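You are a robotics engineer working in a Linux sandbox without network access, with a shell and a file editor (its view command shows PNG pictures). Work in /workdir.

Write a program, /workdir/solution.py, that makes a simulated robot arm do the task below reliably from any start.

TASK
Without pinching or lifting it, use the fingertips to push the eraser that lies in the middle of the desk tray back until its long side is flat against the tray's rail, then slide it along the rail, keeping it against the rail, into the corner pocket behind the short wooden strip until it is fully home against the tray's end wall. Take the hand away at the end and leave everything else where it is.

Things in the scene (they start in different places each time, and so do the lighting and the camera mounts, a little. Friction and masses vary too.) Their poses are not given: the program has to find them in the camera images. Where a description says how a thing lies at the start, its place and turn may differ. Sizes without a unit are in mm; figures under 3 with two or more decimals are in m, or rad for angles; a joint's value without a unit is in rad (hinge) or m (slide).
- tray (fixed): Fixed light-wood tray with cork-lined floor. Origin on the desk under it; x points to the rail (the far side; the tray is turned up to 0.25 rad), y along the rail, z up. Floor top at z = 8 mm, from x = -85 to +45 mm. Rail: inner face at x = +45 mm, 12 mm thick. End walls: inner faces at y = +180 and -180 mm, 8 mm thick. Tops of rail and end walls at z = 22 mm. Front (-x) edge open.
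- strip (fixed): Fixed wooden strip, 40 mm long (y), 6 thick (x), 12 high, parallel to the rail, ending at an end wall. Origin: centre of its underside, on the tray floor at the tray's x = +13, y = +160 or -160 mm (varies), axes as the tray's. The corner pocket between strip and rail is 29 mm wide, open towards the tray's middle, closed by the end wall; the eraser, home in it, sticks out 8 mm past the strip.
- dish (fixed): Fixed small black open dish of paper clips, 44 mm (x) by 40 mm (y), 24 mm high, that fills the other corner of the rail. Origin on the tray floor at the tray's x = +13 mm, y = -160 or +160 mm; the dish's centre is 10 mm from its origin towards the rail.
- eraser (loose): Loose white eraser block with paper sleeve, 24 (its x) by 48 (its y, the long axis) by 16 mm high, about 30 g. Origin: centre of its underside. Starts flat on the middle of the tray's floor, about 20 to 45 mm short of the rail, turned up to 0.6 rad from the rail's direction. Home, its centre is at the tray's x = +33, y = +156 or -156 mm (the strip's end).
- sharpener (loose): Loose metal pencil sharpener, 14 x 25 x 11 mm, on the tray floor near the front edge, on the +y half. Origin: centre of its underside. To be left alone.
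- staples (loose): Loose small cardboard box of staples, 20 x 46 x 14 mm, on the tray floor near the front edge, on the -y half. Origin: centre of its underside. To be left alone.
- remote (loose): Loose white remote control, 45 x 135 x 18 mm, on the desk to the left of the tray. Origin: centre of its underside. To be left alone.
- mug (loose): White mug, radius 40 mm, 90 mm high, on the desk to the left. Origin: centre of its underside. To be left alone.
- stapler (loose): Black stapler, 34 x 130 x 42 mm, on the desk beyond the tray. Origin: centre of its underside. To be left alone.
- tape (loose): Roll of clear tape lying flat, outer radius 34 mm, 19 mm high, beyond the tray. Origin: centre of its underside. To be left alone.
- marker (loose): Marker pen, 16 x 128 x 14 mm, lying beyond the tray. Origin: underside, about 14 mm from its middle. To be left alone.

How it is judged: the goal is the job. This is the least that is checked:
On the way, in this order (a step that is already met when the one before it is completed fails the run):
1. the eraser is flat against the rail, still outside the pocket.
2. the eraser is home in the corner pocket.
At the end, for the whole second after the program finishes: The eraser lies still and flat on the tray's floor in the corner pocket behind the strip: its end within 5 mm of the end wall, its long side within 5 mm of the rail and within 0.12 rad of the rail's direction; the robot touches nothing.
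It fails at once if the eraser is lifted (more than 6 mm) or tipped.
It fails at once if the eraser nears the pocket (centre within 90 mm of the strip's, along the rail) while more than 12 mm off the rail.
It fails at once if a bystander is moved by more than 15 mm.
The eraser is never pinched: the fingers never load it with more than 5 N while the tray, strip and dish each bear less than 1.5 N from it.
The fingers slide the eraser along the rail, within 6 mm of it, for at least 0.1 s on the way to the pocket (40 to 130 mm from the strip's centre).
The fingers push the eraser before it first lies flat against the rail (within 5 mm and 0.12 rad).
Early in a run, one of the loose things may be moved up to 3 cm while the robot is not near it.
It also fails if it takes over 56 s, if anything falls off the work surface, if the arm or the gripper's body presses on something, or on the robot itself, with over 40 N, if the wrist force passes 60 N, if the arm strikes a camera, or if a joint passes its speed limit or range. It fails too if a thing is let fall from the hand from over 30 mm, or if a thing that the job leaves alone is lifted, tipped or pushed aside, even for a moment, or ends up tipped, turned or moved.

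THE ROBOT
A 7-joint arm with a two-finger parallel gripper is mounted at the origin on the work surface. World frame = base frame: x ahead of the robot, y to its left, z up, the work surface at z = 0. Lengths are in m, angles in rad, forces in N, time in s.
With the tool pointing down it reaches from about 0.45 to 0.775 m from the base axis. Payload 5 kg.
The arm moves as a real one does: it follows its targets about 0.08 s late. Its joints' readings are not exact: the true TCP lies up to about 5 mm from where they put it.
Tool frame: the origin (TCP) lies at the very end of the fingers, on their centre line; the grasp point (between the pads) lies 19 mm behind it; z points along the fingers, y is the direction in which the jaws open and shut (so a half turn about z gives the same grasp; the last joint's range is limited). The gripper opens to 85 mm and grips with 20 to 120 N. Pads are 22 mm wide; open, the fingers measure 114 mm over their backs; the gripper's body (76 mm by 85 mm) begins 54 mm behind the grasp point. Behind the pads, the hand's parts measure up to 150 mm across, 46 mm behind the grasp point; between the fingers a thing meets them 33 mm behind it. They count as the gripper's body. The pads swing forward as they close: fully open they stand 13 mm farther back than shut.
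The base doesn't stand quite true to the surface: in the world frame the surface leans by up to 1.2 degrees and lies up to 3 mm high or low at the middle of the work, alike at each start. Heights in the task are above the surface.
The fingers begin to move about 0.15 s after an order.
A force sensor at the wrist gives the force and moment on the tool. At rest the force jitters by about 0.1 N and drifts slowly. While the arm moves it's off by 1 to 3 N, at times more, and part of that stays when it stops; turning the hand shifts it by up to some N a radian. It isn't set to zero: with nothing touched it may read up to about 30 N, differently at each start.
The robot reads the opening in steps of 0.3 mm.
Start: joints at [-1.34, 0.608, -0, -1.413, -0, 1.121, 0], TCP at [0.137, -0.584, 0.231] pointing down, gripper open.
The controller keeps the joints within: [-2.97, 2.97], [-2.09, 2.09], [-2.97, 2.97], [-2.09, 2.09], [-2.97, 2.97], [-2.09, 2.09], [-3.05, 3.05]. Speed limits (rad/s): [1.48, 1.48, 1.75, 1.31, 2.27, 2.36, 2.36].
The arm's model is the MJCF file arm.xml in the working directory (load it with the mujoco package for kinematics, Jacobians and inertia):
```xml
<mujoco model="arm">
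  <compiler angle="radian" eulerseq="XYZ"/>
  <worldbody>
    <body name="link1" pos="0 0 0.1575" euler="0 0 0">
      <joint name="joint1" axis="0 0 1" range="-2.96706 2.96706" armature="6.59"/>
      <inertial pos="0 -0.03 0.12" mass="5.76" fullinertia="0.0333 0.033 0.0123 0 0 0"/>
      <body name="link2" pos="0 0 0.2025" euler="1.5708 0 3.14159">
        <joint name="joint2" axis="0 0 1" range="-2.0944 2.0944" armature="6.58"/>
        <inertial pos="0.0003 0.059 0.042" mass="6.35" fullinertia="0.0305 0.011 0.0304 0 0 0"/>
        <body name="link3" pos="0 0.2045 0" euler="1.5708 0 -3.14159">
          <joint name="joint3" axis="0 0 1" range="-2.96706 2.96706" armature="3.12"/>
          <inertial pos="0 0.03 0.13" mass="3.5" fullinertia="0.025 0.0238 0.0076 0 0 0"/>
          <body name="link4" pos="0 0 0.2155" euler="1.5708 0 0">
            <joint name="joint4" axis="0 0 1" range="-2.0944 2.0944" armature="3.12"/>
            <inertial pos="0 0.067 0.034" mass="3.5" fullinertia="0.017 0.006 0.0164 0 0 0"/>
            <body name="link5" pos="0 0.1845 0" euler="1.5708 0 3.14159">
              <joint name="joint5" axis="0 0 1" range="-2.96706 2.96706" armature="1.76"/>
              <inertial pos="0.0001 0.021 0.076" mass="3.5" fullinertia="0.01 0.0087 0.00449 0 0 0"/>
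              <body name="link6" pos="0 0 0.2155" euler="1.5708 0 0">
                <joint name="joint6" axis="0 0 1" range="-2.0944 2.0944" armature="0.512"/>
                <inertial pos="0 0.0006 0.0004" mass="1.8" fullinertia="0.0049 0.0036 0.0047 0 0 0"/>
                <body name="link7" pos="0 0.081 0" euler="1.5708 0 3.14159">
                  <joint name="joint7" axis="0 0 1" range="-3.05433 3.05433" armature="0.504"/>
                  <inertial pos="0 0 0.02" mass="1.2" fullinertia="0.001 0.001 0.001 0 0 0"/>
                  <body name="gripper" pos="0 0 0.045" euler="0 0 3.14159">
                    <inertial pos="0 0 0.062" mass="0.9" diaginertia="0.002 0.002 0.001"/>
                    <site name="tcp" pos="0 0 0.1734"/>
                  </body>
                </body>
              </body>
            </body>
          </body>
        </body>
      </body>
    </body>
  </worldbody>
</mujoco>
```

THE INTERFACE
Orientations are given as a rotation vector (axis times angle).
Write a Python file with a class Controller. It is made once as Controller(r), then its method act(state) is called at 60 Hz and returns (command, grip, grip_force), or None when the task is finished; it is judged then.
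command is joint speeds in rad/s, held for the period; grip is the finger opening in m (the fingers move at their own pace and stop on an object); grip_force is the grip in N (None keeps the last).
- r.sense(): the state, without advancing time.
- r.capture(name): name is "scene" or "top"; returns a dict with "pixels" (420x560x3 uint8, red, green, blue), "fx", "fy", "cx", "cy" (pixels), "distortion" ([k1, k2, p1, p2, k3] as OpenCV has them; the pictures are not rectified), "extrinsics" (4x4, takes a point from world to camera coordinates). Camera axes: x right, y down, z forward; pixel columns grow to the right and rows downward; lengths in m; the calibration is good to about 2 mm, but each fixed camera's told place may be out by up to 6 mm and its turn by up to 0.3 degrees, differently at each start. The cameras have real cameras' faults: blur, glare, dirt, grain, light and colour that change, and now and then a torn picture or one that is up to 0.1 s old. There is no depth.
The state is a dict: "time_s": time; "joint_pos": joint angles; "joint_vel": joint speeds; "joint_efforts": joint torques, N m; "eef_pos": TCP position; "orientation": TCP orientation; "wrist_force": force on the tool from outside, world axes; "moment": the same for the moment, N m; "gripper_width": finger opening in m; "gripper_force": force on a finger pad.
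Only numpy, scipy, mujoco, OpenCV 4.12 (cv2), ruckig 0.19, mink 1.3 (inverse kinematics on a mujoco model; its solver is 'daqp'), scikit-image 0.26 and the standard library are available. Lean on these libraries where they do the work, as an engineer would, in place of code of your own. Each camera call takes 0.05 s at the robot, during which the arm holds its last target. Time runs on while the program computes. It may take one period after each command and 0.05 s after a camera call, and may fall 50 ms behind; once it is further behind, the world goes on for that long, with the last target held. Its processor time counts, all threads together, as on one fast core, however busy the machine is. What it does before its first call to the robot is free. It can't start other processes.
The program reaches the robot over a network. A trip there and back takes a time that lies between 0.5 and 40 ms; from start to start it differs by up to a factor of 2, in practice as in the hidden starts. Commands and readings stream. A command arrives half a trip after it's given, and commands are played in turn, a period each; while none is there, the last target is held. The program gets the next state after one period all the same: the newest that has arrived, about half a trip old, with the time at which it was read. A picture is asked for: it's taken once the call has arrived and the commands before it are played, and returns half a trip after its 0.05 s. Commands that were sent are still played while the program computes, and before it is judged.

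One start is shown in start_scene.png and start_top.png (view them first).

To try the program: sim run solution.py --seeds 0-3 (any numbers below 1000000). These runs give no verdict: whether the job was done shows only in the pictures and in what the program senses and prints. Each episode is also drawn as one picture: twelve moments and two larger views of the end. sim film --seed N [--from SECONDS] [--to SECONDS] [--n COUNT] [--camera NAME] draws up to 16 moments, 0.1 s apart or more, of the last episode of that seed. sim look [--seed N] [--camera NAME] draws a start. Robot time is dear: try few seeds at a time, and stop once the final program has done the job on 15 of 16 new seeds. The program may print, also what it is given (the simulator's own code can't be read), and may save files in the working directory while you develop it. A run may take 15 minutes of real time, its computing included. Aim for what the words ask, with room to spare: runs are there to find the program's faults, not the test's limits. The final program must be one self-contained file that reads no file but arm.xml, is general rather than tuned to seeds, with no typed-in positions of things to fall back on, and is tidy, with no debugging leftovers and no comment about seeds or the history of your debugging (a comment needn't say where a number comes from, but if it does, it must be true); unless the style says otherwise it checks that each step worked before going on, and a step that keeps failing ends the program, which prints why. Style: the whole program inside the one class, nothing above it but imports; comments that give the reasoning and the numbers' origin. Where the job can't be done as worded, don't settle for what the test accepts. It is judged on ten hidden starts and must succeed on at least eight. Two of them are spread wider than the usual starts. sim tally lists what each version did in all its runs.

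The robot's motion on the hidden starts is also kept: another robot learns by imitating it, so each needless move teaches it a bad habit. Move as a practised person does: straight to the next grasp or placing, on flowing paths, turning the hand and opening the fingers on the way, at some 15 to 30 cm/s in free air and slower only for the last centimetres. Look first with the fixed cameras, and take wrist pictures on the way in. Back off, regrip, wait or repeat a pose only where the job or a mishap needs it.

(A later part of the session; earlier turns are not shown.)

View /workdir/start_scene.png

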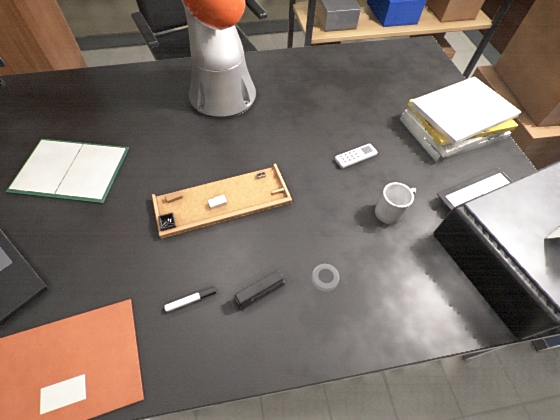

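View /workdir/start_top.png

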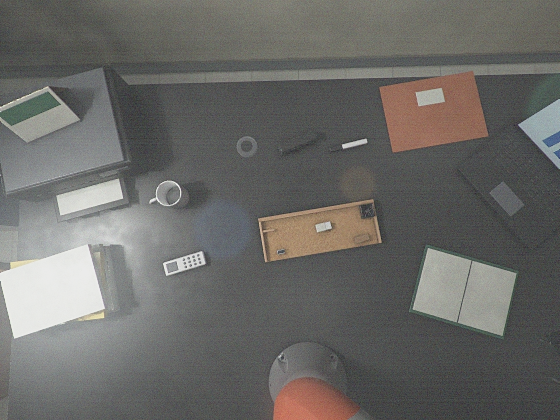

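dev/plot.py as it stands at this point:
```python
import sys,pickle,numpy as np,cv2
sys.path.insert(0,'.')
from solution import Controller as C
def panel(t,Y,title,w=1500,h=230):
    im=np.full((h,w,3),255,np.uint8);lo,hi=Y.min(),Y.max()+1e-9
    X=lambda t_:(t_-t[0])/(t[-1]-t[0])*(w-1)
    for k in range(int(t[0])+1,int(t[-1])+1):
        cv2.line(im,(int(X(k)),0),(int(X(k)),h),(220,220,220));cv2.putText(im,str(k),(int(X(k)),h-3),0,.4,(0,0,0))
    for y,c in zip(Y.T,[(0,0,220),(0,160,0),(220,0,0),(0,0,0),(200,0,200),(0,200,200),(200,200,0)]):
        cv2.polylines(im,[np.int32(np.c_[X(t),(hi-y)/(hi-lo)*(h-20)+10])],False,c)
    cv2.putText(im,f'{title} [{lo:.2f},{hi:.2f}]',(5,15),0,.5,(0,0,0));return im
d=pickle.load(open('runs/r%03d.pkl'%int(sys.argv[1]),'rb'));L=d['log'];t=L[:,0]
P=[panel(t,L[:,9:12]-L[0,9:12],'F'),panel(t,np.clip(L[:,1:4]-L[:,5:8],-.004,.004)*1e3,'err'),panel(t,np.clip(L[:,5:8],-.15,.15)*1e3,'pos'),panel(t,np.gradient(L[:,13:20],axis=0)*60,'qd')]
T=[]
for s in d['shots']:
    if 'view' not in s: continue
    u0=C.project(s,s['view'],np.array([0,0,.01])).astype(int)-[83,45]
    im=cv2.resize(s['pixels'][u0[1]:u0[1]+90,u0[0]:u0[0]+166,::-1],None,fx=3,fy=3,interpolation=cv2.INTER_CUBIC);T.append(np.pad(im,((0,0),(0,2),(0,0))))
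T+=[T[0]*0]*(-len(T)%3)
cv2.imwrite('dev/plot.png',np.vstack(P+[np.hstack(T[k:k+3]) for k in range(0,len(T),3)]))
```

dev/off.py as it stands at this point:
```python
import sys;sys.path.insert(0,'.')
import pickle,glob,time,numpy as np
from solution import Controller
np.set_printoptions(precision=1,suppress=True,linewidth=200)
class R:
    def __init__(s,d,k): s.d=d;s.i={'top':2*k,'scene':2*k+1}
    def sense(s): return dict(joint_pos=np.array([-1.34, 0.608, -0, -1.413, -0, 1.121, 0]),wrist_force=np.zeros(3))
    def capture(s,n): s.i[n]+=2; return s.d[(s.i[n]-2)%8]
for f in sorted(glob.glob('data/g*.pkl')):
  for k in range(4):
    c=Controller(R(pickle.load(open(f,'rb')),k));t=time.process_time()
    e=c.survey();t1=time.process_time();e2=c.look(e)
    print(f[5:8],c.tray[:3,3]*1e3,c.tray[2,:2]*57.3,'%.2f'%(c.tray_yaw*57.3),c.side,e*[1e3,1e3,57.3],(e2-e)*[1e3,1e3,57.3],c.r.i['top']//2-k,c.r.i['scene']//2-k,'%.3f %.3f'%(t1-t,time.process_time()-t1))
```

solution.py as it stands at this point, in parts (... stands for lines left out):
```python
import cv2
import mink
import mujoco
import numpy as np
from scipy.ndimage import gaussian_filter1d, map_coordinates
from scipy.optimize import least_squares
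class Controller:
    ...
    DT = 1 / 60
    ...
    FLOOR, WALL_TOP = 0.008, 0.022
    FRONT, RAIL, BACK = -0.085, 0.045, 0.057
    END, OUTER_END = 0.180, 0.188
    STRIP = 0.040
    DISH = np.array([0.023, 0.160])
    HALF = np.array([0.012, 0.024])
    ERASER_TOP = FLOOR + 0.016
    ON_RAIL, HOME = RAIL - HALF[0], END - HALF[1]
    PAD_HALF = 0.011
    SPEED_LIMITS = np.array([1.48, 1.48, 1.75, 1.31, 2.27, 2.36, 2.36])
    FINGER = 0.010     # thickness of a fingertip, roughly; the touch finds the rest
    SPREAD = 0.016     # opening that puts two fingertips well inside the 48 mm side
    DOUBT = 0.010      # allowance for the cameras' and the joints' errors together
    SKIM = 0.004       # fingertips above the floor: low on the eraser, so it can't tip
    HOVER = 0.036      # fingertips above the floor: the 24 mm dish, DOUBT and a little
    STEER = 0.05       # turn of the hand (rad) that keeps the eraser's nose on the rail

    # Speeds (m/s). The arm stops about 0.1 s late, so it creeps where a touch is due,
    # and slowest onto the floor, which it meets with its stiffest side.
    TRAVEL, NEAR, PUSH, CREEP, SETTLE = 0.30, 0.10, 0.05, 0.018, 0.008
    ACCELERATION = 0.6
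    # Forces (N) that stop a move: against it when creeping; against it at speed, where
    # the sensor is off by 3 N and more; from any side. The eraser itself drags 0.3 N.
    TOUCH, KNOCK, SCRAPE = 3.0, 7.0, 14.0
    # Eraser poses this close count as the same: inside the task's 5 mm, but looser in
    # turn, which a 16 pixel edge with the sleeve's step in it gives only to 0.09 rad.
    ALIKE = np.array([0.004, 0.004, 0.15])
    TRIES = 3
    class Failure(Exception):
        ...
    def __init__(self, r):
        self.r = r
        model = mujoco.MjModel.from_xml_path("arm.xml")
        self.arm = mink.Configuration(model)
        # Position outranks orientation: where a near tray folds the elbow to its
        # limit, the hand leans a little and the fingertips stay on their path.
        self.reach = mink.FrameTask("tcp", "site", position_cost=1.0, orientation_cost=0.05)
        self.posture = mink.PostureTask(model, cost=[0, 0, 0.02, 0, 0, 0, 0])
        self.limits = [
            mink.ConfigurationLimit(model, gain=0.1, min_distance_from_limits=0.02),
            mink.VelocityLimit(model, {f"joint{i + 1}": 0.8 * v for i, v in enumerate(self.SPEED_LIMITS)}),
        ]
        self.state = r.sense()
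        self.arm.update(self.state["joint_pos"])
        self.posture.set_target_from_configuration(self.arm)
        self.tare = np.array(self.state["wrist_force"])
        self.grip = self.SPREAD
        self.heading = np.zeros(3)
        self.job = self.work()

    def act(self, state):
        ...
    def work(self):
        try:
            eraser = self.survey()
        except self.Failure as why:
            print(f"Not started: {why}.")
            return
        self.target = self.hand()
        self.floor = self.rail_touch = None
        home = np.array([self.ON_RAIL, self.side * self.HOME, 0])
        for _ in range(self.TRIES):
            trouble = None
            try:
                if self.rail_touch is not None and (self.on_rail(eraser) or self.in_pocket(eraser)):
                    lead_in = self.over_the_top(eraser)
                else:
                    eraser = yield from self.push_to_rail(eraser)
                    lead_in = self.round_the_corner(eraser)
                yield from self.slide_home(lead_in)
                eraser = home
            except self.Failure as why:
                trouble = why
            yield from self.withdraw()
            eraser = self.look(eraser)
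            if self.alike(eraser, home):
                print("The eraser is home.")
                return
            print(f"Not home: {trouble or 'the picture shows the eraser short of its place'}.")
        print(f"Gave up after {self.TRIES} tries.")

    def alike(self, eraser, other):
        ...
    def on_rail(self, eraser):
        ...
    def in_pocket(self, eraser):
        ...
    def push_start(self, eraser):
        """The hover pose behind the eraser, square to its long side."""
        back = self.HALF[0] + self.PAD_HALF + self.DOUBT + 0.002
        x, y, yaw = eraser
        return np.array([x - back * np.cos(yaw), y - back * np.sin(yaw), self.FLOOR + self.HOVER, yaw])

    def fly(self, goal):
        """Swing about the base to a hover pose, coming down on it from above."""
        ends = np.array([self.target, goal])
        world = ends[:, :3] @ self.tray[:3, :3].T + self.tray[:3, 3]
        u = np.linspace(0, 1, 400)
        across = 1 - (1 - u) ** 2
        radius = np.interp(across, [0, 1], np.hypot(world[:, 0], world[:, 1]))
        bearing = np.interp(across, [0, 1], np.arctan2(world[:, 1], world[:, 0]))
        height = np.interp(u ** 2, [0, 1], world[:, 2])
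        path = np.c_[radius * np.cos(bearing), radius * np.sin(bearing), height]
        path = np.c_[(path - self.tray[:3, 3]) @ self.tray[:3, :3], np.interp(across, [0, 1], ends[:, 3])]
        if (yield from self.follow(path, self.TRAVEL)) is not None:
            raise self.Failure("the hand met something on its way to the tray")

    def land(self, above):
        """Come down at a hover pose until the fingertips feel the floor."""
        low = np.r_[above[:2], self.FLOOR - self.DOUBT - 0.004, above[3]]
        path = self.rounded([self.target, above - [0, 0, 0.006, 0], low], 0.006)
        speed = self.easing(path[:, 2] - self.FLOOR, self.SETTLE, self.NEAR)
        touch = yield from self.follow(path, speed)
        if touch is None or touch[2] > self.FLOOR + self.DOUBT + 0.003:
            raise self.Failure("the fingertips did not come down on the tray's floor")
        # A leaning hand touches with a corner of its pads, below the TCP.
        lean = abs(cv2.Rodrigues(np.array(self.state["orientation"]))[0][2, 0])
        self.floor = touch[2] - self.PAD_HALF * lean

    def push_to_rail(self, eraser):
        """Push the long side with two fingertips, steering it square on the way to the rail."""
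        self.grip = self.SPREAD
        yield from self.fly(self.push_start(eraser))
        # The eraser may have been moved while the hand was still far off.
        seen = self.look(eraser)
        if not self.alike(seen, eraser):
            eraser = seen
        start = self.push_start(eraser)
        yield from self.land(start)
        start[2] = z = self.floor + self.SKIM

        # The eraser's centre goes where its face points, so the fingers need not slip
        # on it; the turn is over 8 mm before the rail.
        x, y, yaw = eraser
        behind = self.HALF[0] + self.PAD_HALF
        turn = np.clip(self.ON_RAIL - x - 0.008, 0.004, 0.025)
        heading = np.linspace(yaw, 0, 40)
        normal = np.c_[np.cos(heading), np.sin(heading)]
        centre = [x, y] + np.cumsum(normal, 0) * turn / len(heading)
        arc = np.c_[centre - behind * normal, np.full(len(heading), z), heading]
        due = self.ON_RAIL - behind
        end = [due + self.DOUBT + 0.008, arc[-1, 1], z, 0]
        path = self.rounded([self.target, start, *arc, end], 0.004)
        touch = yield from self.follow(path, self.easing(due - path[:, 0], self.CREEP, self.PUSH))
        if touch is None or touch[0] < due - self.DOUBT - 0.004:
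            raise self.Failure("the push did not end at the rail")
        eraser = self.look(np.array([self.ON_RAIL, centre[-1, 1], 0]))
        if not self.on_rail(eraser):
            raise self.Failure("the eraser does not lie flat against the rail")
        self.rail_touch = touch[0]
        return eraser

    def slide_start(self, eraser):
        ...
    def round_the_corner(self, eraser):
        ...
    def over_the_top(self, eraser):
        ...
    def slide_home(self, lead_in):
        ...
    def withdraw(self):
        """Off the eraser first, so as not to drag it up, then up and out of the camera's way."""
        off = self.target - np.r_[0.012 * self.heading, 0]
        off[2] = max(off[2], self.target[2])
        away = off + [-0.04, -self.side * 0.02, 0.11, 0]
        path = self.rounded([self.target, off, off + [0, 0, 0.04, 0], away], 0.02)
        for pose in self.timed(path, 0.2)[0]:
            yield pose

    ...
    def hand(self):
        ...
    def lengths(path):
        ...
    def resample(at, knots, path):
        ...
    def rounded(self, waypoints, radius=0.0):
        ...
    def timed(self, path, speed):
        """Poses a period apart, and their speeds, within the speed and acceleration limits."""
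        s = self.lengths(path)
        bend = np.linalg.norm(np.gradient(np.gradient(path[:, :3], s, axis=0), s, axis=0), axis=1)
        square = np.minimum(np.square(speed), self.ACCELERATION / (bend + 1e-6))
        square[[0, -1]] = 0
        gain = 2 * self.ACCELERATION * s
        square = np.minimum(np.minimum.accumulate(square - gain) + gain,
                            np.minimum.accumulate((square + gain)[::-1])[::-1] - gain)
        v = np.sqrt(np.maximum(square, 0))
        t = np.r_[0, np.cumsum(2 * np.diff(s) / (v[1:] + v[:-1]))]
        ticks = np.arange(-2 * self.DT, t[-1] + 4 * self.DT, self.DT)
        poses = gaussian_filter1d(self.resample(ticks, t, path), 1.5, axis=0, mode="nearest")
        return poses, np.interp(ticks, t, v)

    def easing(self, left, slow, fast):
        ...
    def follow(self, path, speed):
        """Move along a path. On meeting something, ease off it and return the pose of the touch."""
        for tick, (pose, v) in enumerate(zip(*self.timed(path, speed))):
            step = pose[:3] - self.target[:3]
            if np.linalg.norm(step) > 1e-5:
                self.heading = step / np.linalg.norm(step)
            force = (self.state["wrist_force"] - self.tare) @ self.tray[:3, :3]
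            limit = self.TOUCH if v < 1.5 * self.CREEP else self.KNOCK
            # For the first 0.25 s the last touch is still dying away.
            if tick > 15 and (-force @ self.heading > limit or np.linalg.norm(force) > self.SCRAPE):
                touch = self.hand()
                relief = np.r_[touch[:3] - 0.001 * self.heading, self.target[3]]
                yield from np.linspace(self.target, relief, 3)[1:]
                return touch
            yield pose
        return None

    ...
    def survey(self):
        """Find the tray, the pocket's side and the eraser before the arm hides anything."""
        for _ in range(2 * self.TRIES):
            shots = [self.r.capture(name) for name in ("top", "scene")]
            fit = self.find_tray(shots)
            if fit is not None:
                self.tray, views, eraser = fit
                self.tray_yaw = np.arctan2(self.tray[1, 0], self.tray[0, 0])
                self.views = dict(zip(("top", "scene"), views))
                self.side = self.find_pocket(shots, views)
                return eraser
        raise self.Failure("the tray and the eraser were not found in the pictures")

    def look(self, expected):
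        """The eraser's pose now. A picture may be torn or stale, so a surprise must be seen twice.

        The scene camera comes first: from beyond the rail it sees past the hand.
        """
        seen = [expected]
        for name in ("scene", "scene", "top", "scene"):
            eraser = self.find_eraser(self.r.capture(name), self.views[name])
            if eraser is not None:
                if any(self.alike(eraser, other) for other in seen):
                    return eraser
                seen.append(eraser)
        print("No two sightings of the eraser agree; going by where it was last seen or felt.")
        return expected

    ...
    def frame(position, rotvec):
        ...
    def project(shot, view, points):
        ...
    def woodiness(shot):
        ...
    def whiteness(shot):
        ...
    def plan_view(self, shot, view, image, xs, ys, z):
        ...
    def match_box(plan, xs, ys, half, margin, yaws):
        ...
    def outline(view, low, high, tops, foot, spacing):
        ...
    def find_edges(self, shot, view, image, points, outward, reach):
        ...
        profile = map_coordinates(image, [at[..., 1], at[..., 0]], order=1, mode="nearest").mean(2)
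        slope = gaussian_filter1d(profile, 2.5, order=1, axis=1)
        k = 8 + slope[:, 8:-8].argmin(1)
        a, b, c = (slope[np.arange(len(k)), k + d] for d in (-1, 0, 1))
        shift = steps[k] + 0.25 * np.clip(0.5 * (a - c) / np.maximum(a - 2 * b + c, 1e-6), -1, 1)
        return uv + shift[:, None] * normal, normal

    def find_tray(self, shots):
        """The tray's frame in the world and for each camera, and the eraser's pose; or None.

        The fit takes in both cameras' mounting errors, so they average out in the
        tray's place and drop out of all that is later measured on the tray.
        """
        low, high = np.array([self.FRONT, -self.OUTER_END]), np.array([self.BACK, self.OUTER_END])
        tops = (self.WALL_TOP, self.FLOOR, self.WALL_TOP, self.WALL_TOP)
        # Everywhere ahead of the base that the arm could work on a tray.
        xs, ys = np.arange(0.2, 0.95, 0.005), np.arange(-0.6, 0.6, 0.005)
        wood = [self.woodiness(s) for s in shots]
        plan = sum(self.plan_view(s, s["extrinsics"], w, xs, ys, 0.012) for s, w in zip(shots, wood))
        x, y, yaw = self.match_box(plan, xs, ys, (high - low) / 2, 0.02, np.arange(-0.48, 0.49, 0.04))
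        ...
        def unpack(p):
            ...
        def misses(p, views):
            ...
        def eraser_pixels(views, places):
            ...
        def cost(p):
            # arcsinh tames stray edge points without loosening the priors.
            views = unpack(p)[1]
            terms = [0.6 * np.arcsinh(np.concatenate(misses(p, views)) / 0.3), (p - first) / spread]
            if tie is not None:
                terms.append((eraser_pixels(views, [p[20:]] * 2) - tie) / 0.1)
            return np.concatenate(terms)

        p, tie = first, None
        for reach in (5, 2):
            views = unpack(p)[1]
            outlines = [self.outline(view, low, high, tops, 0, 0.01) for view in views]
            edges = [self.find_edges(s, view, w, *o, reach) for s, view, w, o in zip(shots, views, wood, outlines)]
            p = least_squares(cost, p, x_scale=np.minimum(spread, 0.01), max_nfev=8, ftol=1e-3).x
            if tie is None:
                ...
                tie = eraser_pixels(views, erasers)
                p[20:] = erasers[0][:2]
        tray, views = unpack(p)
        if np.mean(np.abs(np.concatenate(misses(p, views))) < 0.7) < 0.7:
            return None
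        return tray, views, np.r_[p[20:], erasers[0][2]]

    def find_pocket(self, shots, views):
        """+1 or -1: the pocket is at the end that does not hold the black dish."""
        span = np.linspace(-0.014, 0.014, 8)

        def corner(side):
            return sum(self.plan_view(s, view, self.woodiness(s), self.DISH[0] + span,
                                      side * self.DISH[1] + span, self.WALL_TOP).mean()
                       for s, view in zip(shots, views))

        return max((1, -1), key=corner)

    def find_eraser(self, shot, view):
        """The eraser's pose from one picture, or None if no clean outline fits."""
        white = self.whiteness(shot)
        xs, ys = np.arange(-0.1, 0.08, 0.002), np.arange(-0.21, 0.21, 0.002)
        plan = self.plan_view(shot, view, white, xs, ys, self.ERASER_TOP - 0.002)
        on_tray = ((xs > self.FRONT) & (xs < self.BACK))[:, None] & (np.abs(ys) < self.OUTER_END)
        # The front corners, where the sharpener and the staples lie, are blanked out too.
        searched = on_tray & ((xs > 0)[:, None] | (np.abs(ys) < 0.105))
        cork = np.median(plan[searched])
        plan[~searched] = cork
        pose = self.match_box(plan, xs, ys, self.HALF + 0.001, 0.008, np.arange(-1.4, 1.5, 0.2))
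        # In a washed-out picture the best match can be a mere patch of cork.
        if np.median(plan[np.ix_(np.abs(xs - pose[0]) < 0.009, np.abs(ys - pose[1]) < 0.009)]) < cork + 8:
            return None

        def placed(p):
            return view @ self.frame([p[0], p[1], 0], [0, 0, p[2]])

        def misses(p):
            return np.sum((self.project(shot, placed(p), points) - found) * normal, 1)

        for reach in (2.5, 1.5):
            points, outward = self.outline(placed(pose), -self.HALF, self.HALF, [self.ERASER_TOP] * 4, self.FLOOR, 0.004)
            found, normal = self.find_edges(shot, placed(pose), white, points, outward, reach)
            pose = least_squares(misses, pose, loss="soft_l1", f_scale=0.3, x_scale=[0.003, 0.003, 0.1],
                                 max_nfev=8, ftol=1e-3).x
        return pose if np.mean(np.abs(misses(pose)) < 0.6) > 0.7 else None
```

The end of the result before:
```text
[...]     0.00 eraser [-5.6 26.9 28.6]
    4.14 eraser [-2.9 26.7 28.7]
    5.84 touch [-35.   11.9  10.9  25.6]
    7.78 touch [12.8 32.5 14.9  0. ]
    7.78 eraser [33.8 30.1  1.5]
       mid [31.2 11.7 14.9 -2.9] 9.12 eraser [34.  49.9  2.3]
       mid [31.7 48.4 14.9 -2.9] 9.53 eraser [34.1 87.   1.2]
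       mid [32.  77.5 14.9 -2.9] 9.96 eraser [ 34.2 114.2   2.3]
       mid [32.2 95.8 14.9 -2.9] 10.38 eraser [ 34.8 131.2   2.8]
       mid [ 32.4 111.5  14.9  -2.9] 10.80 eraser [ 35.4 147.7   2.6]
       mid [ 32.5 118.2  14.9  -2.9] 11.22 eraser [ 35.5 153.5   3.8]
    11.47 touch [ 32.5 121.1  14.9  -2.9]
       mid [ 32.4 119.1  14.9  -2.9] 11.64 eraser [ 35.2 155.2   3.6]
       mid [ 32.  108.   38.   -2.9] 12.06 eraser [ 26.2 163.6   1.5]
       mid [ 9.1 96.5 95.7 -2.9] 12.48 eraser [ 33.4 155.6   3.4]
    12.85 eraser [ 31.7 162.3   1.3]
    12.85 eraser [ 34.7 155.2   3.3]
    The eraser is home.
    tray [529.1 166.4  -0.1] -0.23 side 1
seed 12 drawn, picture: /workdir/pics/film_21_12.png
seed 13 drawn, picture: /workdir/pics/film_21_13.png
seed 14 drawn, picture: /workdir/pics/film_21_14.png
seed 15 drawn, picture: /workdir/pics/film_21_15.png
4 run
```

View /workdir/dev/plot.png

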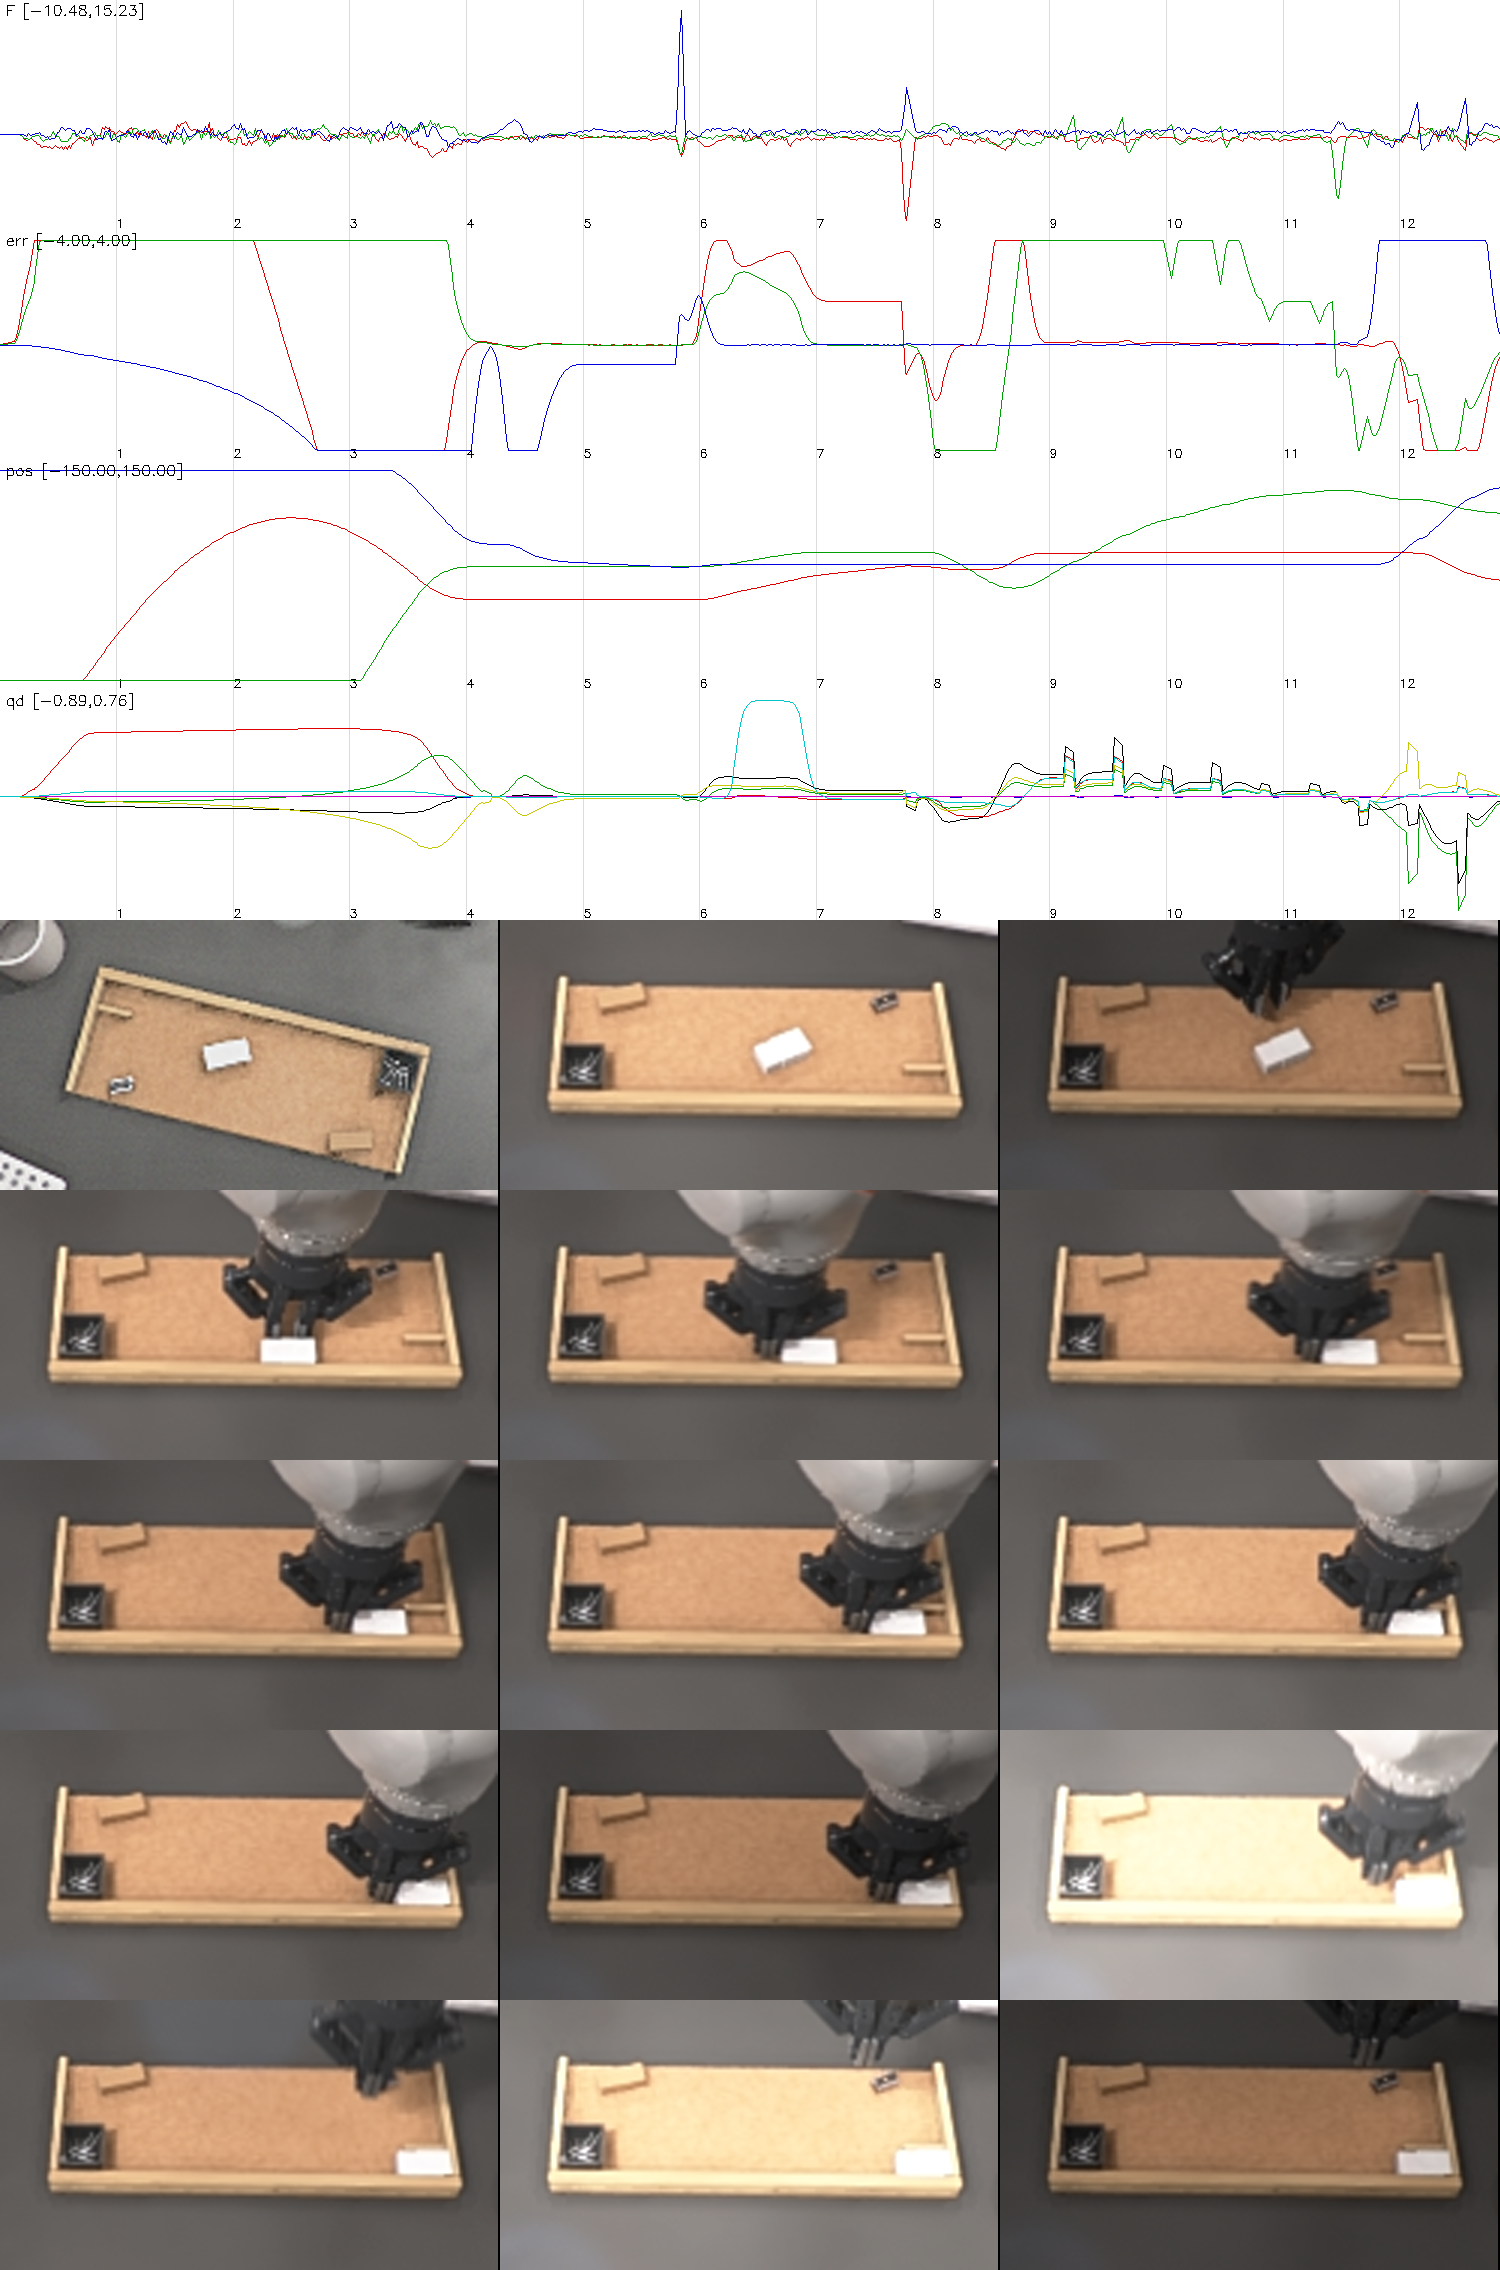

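```bash
cd /workdir; python3 - <<'E'
s=open('solution.py').read()
def rep(a,b):
    global s
    assert a in s,a
    s=s.replace(a,b)
rep('''        return pose if np.mean(np.abs(misses(pose)) < 0.6) > 0.7 else None
''','''        # Glare can merge it with a wall; a pose inside the wall gives that away.
        possible = np.all(np.array([pose[0] - self.ON_RAIL, abs(pose[1]) - self.HOME]) < self.ALIKE[:2])
        return pose if possible and np.mean(np.abs(misses(pose)) < 0.6) > 0.7 else None
''')
rep("Poses a period apart, and their speeds, within the speed and acceleration limits.","Poses a period apart, within the speed and acceleration limits, and the speed limit at each.")
rep("return poses, np.interp(ticks, t, v)","return poses, np.interp(ticks, t, np.broadcast_to(speed, t.shape))")
rep("(pose, v) in enumerate","(pose, allowed) in enumerate")
rep("if v < 1.5 * self.CREEP","if allowed <= self.CREEP")
rep("first 0.25 s","first 0.2 s");rep("tick > 15","tick > 12")
open('solution.py','w').write(s)
E
cat > dev/stats.py <<'E'
import pickle,glob,sys,numpy as np
np.set_printoptions(precision=1,suppress=True,linewidth=200)
for f in sorted(glob.glob('runs/*'))[int(sys.argv[1]):]:
    d=pickle.load(open(f,'rb'));L=d['log'];t=L[:,0];F=L[:,9:12]-L[:,-3:];V=np.gradient(L[:,1:4],axis=0)*60;v=np.linalg.norm(V,axis=1)
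    a=-np.sum(F*V,1)/(v+1e-6);o=[]
    for t0,t1,m in d['ev']:
        k=(t>t0+.2)&(t<t1-(.15 if m is not None else 0))
        o.append('fast %.1f slow %.1f pk %4.1f |'%(a[k].max(),a[k&(v<.019)].max(initial=0),np.linalg.norm(F[(t>t0+.2)&(t<t1+.2)],axis=1).max()))
    print(f[5:9],*o,'q4 %.3f w %.1f'%(L[:,16].min(),L[-1,12]*1e3))
E
python3 dev/stats.py 1
cat > dev/kin.py <<'E'
import sys;sys.path.insert(0,'.')
import numpy as np,cv2
from solution import Controller
q0=np.array([-1.34, 0.608, -0, -1.413, -0, 1.121, 0])
class R:
    def sense(s): return dict(joint_pos=q0,wrist_force=np.zeros(3))
for tx,ty,yaw,side,ey in [(.40,0,.3,1,.7),(.38,.05,-.3,-1,-.7),(.43,0,0,1,0),(.68,.2,.3,-1,.7),(.68,-.2,.3,-1,-.7),(.68,.2,-.3,1,.7)]:
    class C(Controller):
        def survey(s):
            s.tray=s.frame([tx,ty,0],[0,0,yaw]);s.tray_yaw=yaw;s.side=side;return np.array([-.012,0,ey])
        def look(s,e): return e
    c=C(R());out=[];f=np.zeros(3)
    for i in range(4000):
        T=c.arm.get_transform_frame_to_world('tcp','site')
        st=dict(eef_pos=T.translation(),orientation=T.rotation().log(),wrist_force=f)
        o=c.act(st)
        if o is None: break
        h=c.hand();f=c.tray[:3,:3]@[-5.*(h[0]>.010 and c.grip>0 and h[2]<.02),-side*5.*(side*h[1]>.122 and h[2]<.02),5.*(h[2]<.008)]
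        T=c.arm.get_transform_frame_to_world('tcp','site')
        out.append(np.r_[np.linalg.norm(T.translation()-c.tray[:3]@np.r_[c.target[:3],1])*1e3,np.degrees(np.arccos(min(1,-T.rotation().as_matrix()[2,2]))),abs(c.arm.q[3]),np.max(abs(o[0])/c.SPEED_LIMITS),abs(c.arm.q[2]),abs(c.arm.q[6])])
    print(i/60,np.round(np.max(out,0),2))
E
python3 dev/kin.py
```

```text
r001 fast 1.6 slow 0.0 pk  2.1 | fast 1.2 slow 0.2 pk 44.0 | fast 0.9 slow 0.3 pk 11.4 | fast 1.3 slow 0.6 pk  9.6 | q4 -2.074 w 0.0
r002 fast 1.4 slow 0.0 pk  2.6 | fast 1.5 slow 0.2 pk 39.2 | fast 0.9 slow 0.5 pk 11.7 | fast 1.1 slow 0.5 pk 11.9 | q4 -2.024 w 0.0
r003 fast 1.4 slow 0.0 pk  2.1 | fast 1.4 slow 0.3 pk 19.3 | fast 0.6 slow 0.3 pk 10.4 | fast 1.1 slow 0.3 pk  9.0 | q4 -1.542 w 0.0
r004 fast 1.0 slow 0.0 pk  1.7 | fast 1.0 slow 0.3 pk 23.5 | fast 0.9 slow 0.3 pk 10.9 | fast 1.3 slow 0.2 pk  8.2 | q4 -1.754 w 0.0
r005 fast 1.4 slow 0.0 pk  2.3 | fast 1.6 slow 0.3 pk 15.2 | fast 0.8 slow 0.2 pk 11.0 | fast 2.0 slow 0.5 pk  7.3 | q4 -1.733 w 0.0
r006 fast 1.1 slow 0.0 pk  2.5 | fast 1.2 slow 0.5 pk 21.0 | fast 0.8 slow 0.3 pk  9.7 | fast 1.8 slow 0.3 pk  8.6 | q4 -1.875 w 0.0
r007 fast 1.1 slow 0.0 pk  2.0 | fast 1.5 slow 0.3 pk 21.4 | fast 0.8 slow 0.4 pk 11.7 | fast 1.9 slow 0.5 pk  8.5 | q4 -2.074 w 0.0
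r008 fast 1.4 slow 0.0 pk  1.8 | fast 1.1 slow 0.4 pk 21.3 | fast 0.7 slow 0.5 pk 11.4 | fast 2.1 slow 0.4 pk  7.0 | q4 -1.789 w 0.0
The eraser is home.
11.75 [1.26 8.64 2.07 0.46 0.   1.09]
The eraser is home.
12.166666666666666 [ 1.95 12.62  2.07  0.46  0.    1.23]
The eraser is home.
11.683333333333334 [0.93 6.43 2.07 0.42 0.   0.31]
The eraser is home.
13.083333333333334 [0.01 0.   1.41 0.44 0.   0.75]
The eraser is home.
11.8 [0.02 0.   1.41 0.62 0.   0.74]
The eraser is home.
12.966666666666667 [0.02 0.   1.41 0.62 0.   0.74]
```

```bash
cd /workdir; sed -i 's/orientation_cost=0.05/orientation_cost=0.02/' solution.py; python3 dev/kin.py | grep -v home
cat > dev/fault_tail.py <<'E'
_L=Controller
class Controller(_L):
    n=0
    def survey(s):
        e=super().survey(); return e+[0.028,0.01,0.2]
    def follow(s,path,speed):
        s.n+=1
        if s.n==3: k=int(len(path)*.5)
        elif s.n==7: k=int(len(path)*(.6 if s.side>0 else .85))
        else: return (yield from super().follow(path,speed))
        return (yield from super().follow(path[:k],speed[:k]))
E
cat solution.py dev/wrap_tail.py dev/fault_tail.py > dev/fault.py; sim run dev/fault.py --seeds 9-10; python3 dev/plot.py 9
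```

View /workdir/dev/plot.png

```text
11.766666666666667 [0.21 8.85 2.07 0.46 0.   1.09]
12.216666666666667 [ 0.32 13.11  2.07  0.46  0.    1.23]
11.7 [0.15 6.58 2.07 0.42 0.   0.31]
13.083333333333334 [0.01 0.   1.41 0.44 0.   0.75]
11.8 [0.02 0.   1.41 0.62 0.   0.74]
12.966666666666667 [0.02 0.   1.41 0.62 0.   0.74]
seed 9: stopped at 3.93 s: the force at the wrist passed 60 N (3.93 s)
  peaks (forces smoothed over 0.04 s; joint_speed as a share of its limit): {'wrist_N': 75.11, 'joint_speed': 0.34}
  printed:
    0.00 eraser [-11.7  19.6  19.2]
    0.00 eraser [-13.3  20.2  22.1]
    3.33 eraser None
    3.33 eraser None
    3.33 eraser None
    3.33 eraser None
    No two sightings of the eraser agree; going by where it was last seen or felt.
seed 10: ran (19.61 s)
  peaks (forces smoothed over 0.04 s; joint_speed as a share of its limit): {'wrist_N': 9.44, 'joint_speed': 0.41}
  printed:
    0.00 eraser [-3.  14.6 29.9]
    0.00 eraser [-4.7 14.4 31.9]
    3.23 eraser None
    3.23 eraser [-2.1 15.7 35.1]
    3.23 eraser None
    3.23 eraser [-2.  15.6 34.8]
    4.85 touch [-30.7  -4.3  15.1  34.8]
    7.05 eraser [12.  22.8 11.1]
    7.05 eraser [11.9 22.8 11.2]
    Not home: the push did not end at the rail.
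    8.14 eraser [12.6 23.2 14. ]
    9.35 touch [-22.4  16.   14.9  11.2]
    10.90 touch [12.5 24.  18.9  0. ]
    10.90 eraser [33.7 23.5  1.1]
    13.92 eraser [32.9 86.9  1.8]
    13.92 eraser [32.9 86.9  1.8]
    Not home: the slide did not end at the end wall.
    17.04 touch [ 32.  117.6  18.9  -2.9]
    18.26 eraser [ 33.3 155.    1.9]
    The eraser is home.
    tray [ 600.5 -135.6    2.3] -0.18 side 1
seed 9 drawn, picture: /workdir/pics/film_23_9.png
seed 10 drawn, picture: /workdir/pics/film_23_10.png
2 run
```

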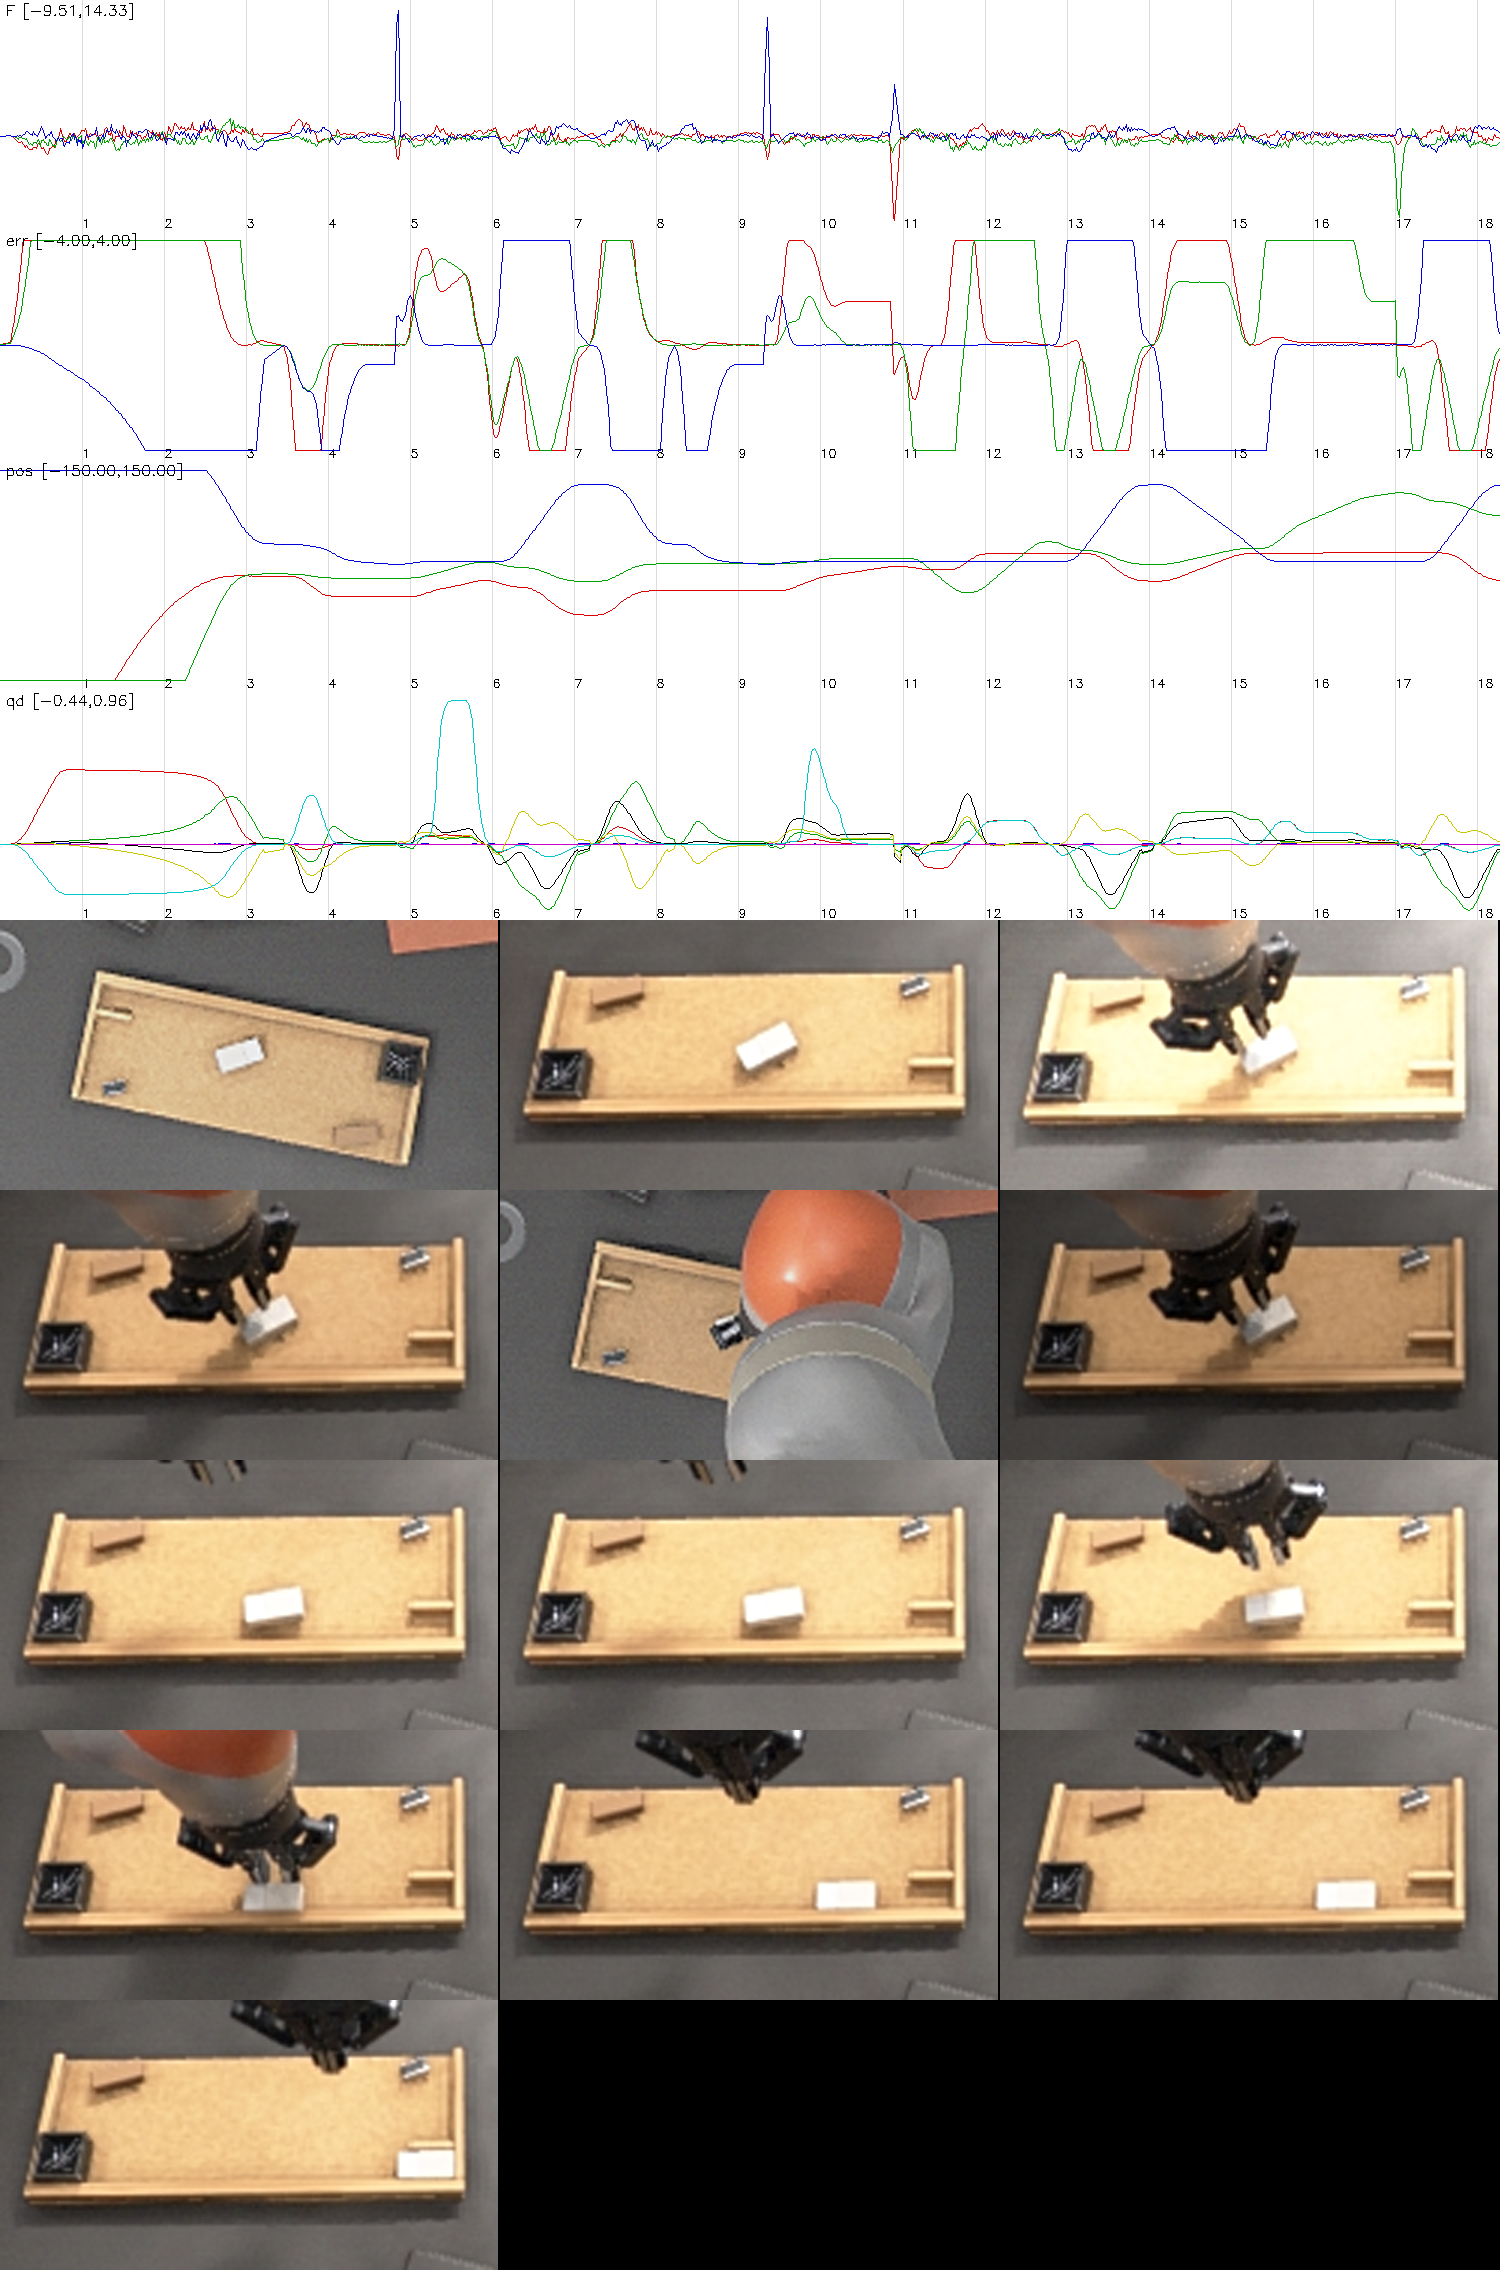

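```bash
cd /workdir; python3 - <<'E'
s=open('solution.py').read()
def rep(a,b):
    global s
    assert a in s,a
    s=s.replace(a,b)
rep("    STEER =","    LOOKOUT = 0.075    # likewise, so that they can't hide an eraser moved 3 cm towards them\n    STEER =")
rep('''            eraser = self.look(eraser)
            if self.alike''','''            eraser, _ = self.look(eraser)
            if self.alike''')
rep("The hover pose behind the eraser, square","The pose above and behind the eraser, square")
rep("self.FLOOR + self.HOVER, yaw])","self.FLOOR + self.LOOKOUT, yaw])")
rep("Swing about the base to a hover pose, coming","Swing about the base to a pose over the tray, coming")
rep('''    def land(self, above):
        """Come down at a hover pose until the fingertips feel the floor."""
        low = np.r_[above[:2], self.FLOOR - self.DOUBT - 0.004, above[3]]
        path = self.rounded([self.target, above - [0, 0, 0.006, 0], low], 0.006)
        speed = self.easing(path[:, 2] - self.FLOOR, self.SETTLE, self.NEAR)
''','''    def land(self, above, highest):
        """Come down until the fingertips feel the floor, ready for a touch from `highest` on."""
        hover, low = (np.r_[above[:2], self.FLOOR + h, above[3]] for h in (self.HOVER, -self.DOUBT - 0.004))
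        path = self.rounded([self.target, hover, low], 0.012)
        speed = self.easing(path[:, 2] - highest, self.SETTLE, self.BRISK)
''')
rep("touch[2] > self.FLOOR + self.DOUBT + 0.003","touch[2] > self.FLOOR + self.DOUBT + 0.004")
rep("TRAVEL, NEAR, PUSH, CREEP, SETTLE = 0.30, 0.10,","TRAVEL, BRISK, NEAR, PUSH, CREEP, SETTLE = 0.30, 0.20, 0.10,")
rep("self.timed(path, 0.2)","self.timed(path, self.BRISK)")
rep('''        seen = self.look(eraser)
''','''        seen, sure = self.look(eraser)
''')
rep("yield from self.land(start)","yield from self.land(start, self.FLOOR if sure else self.ERASER_TOP)")
rep("        eraser = self.look(np.array","        eraser, _ = self.look(np.array")
rep('''The eraser's pose now. A picture may be torn or stale, so a surprise must be seen twice.

        The scene camera comes first: from beyond the rail it sees past the hand.''','''The eraser's pose now, and whether the pictures confirm it.

        A picture may be torn or washed out, so a surprise must be seen twice. The
        scene camera comes first: from beyond the rail it sees past the hand.''')
rep('''                    return eraser
                seen''','''                    return eraser, True
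                seen''')
rep("        return expected\n","        return expected, False\n")
rep('''        for _ in range(2 * self.TRIES):
            shots = [self.r.capture(name) for name in ("top", "scene")]
            fit = self.find_tray(shots)''','''        for attempt in range(3 * self.TRIES):
            shots = [self.r.capture(name) for name in ("top", "scene")]
            fit = self.find_tray(shots, need_both=attempt < self.TRIES)''')
rep("def find_tray(self, shots):","def find_tray(self, shots, need_both):")
rep('''drop out of all that is later measured on the tray.
''','''drop out of all that is later measured on the tray.
        Unless `need_both`, one camera's sighting of the eraser will do.
''')
a=s.index("        p, tie = first, None");b=s.index("    def find_pocket")
s=s[:a]+'''        def refine(p, reach):
            views = unpack(p)[1]
            outlines[:] = [self.outline(view, low, high, tops, 0, 0.01) for view in views]
            edges[:] = [self.find_edges(s, view, w, *o, reach) for s, view, w, o in zip(shots, views, wood, outlines)]
            return least_squares(cost, p, x_scale=np.minimum(spread, 0.01), max_nfev=8, ftol=1e-3).x

        outlines, edges, tie = [], [], None
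        p = refine(first, 5)
        views = unpack(p)[1]
        erasers = [e for e in map(self.find_eraser, shots, views) if e is not None]
        # Both cameras must put the eraser in one place: that holds a camera in line
        # when glare has wiped out one of the end walls.
        if len(erasers) == 2 and np.hypot(*(erasers[0] - erasers[1])[:2]) < 0.015:
            tie = eraser_pixels(views, erasers)
        elif need_both or not erasers:
            return None
        p[20:] = erasers[0][:2]
        p = refine(p, 2)
        tray, views = unpack(p)
        if np.mean(np.abs(np.concatenate(misses(p, views))) < 0.7) < 0.7:
            return None
        return tray, views, erasers[0] if tie is None else np.r_[p[20:], erasers[0][2]]

'''+s[b:]
open('solution.py','w').write(s)
E
sed -i 's/e2=c.look(e)/e2=c.look(e)[0]/' dev/off.py; sed -i 's/def look(s,e): return e/def look(s,e): return e,True/' dev/kin.py
python3 dev/off.py | awk '{print $(NF-3),$(NF-2)}' | sort | uniq -c; python3 dev/kin.py
cat > dev/fault_tail.py <<'E'
_L=Controller
class Controller(_L):
    def survey(s):
        e=super().survey(); return e+[0.028,0.01,0.2]
E
cat solution.py dev/wrap_tail.py dev/fault_tail.py > dev/fault.py; sim run dev/fault.py --seeds 9
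cat >> dev/fault_tail.py <<'E'
    n=0
    def look(s,e):
        s.n+=1
        return (e,False) if s.n==1 else super().look(e)
E
cat solution.py dev/wrap_tail.py dev/fault_tail.py > dev/fault.py; sim run dev/fault.py --seeds 8
```

```text
     47 1 2
      1 2 3
The eraser is home.
11.966666666666667 [0.21 8.87 2.07 0.46 0.   1.09]
The eraser is home.
12.416666666666666 [ 0.32 13.11  2.07  0.46  0.    1.23]
The eraser is home.
11.9 [0.15 6.58 2.07 0.42 0.   0.31]
The eraser is home.
13.3 [0.01 0.   1.41 0.44 0.   0.75]
The eraser is home.
12.0 [0.02 0.   1.41 0.62 0.   0.74]
The eraser is home.
13.183333333333334 [0.02 0.   1.41 0.62 0.   0.74]
seed 9: ran (13.53 s)
  peaks (forces smoothed over 0.04 s; joint_speed as a share of its limit): {'wrist_N': 11.07, 'joint_speed': 0.34}
  printed:
    0.00 eraser [-11.7  19.6  19.2]
    0.00 eraser [-13.3  20.2  22.1]
    3.26 eraser [-12.1  20.2  22.4]
    3.26 eraser [-11.6  19.9  22.2]
    5.02 touch [-44.    6.7  13.6  22.2]
    7.05 touch [12.1 24.7 17.6 -0. ]
    7.05 eraser [33.7 24.4  2. ]
    10.97 touch [  31.9 -121.7   17.6    2.9]
    12.18 eraser [  33.5 -155.1    2.9]
    The eraser is home.
    tray [584.6 -86.1   2.3] 0.14 side -1
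seed 9 drawn, picture: /workdir/pics/film_24_9.png
1 run
seed 8: ran (16.8 s)
  peaks (forces smoothed over 0.04 s; joint_speed as a share of its limit): {'wrist_N': 13.27, 'joint_speed': 0.39}
  printed:
    0.00 eraser [ -9.2 -18.4  -5.5]
    0.00 eraser [-10.  -17.6  -3.1]
    5.24 touch [-16.  -11.7  27.5   6. ]
    6.41 eraser [-10.1 -18.   -2.1]
    6.41 eraser [-10.  -18.   -2.2]
    Not home: the fingertips did not come down on the tray's floor.
    7.38 eraser [-10.  -18.9  -3.3]
    9.27 touch [-45.  -16.7  11.6  -2.2]
    11.08 touch [ 10.6 -18.5  15.6   0. ]
    11.08 eraser [ 34.3 -18.8   4.6]
    14.18 touch [  30.2 -114.6   15.6    2.9]
    15.39 eraser None
    15.39 eraser [  33.5 -154.7    3. ]
    The eraser is home.
    tray [472.4  63.5   0.2] 0.14 side -1
seed 8 drawn, picture: /workdir/pics/film_25_8.png
1 run
```

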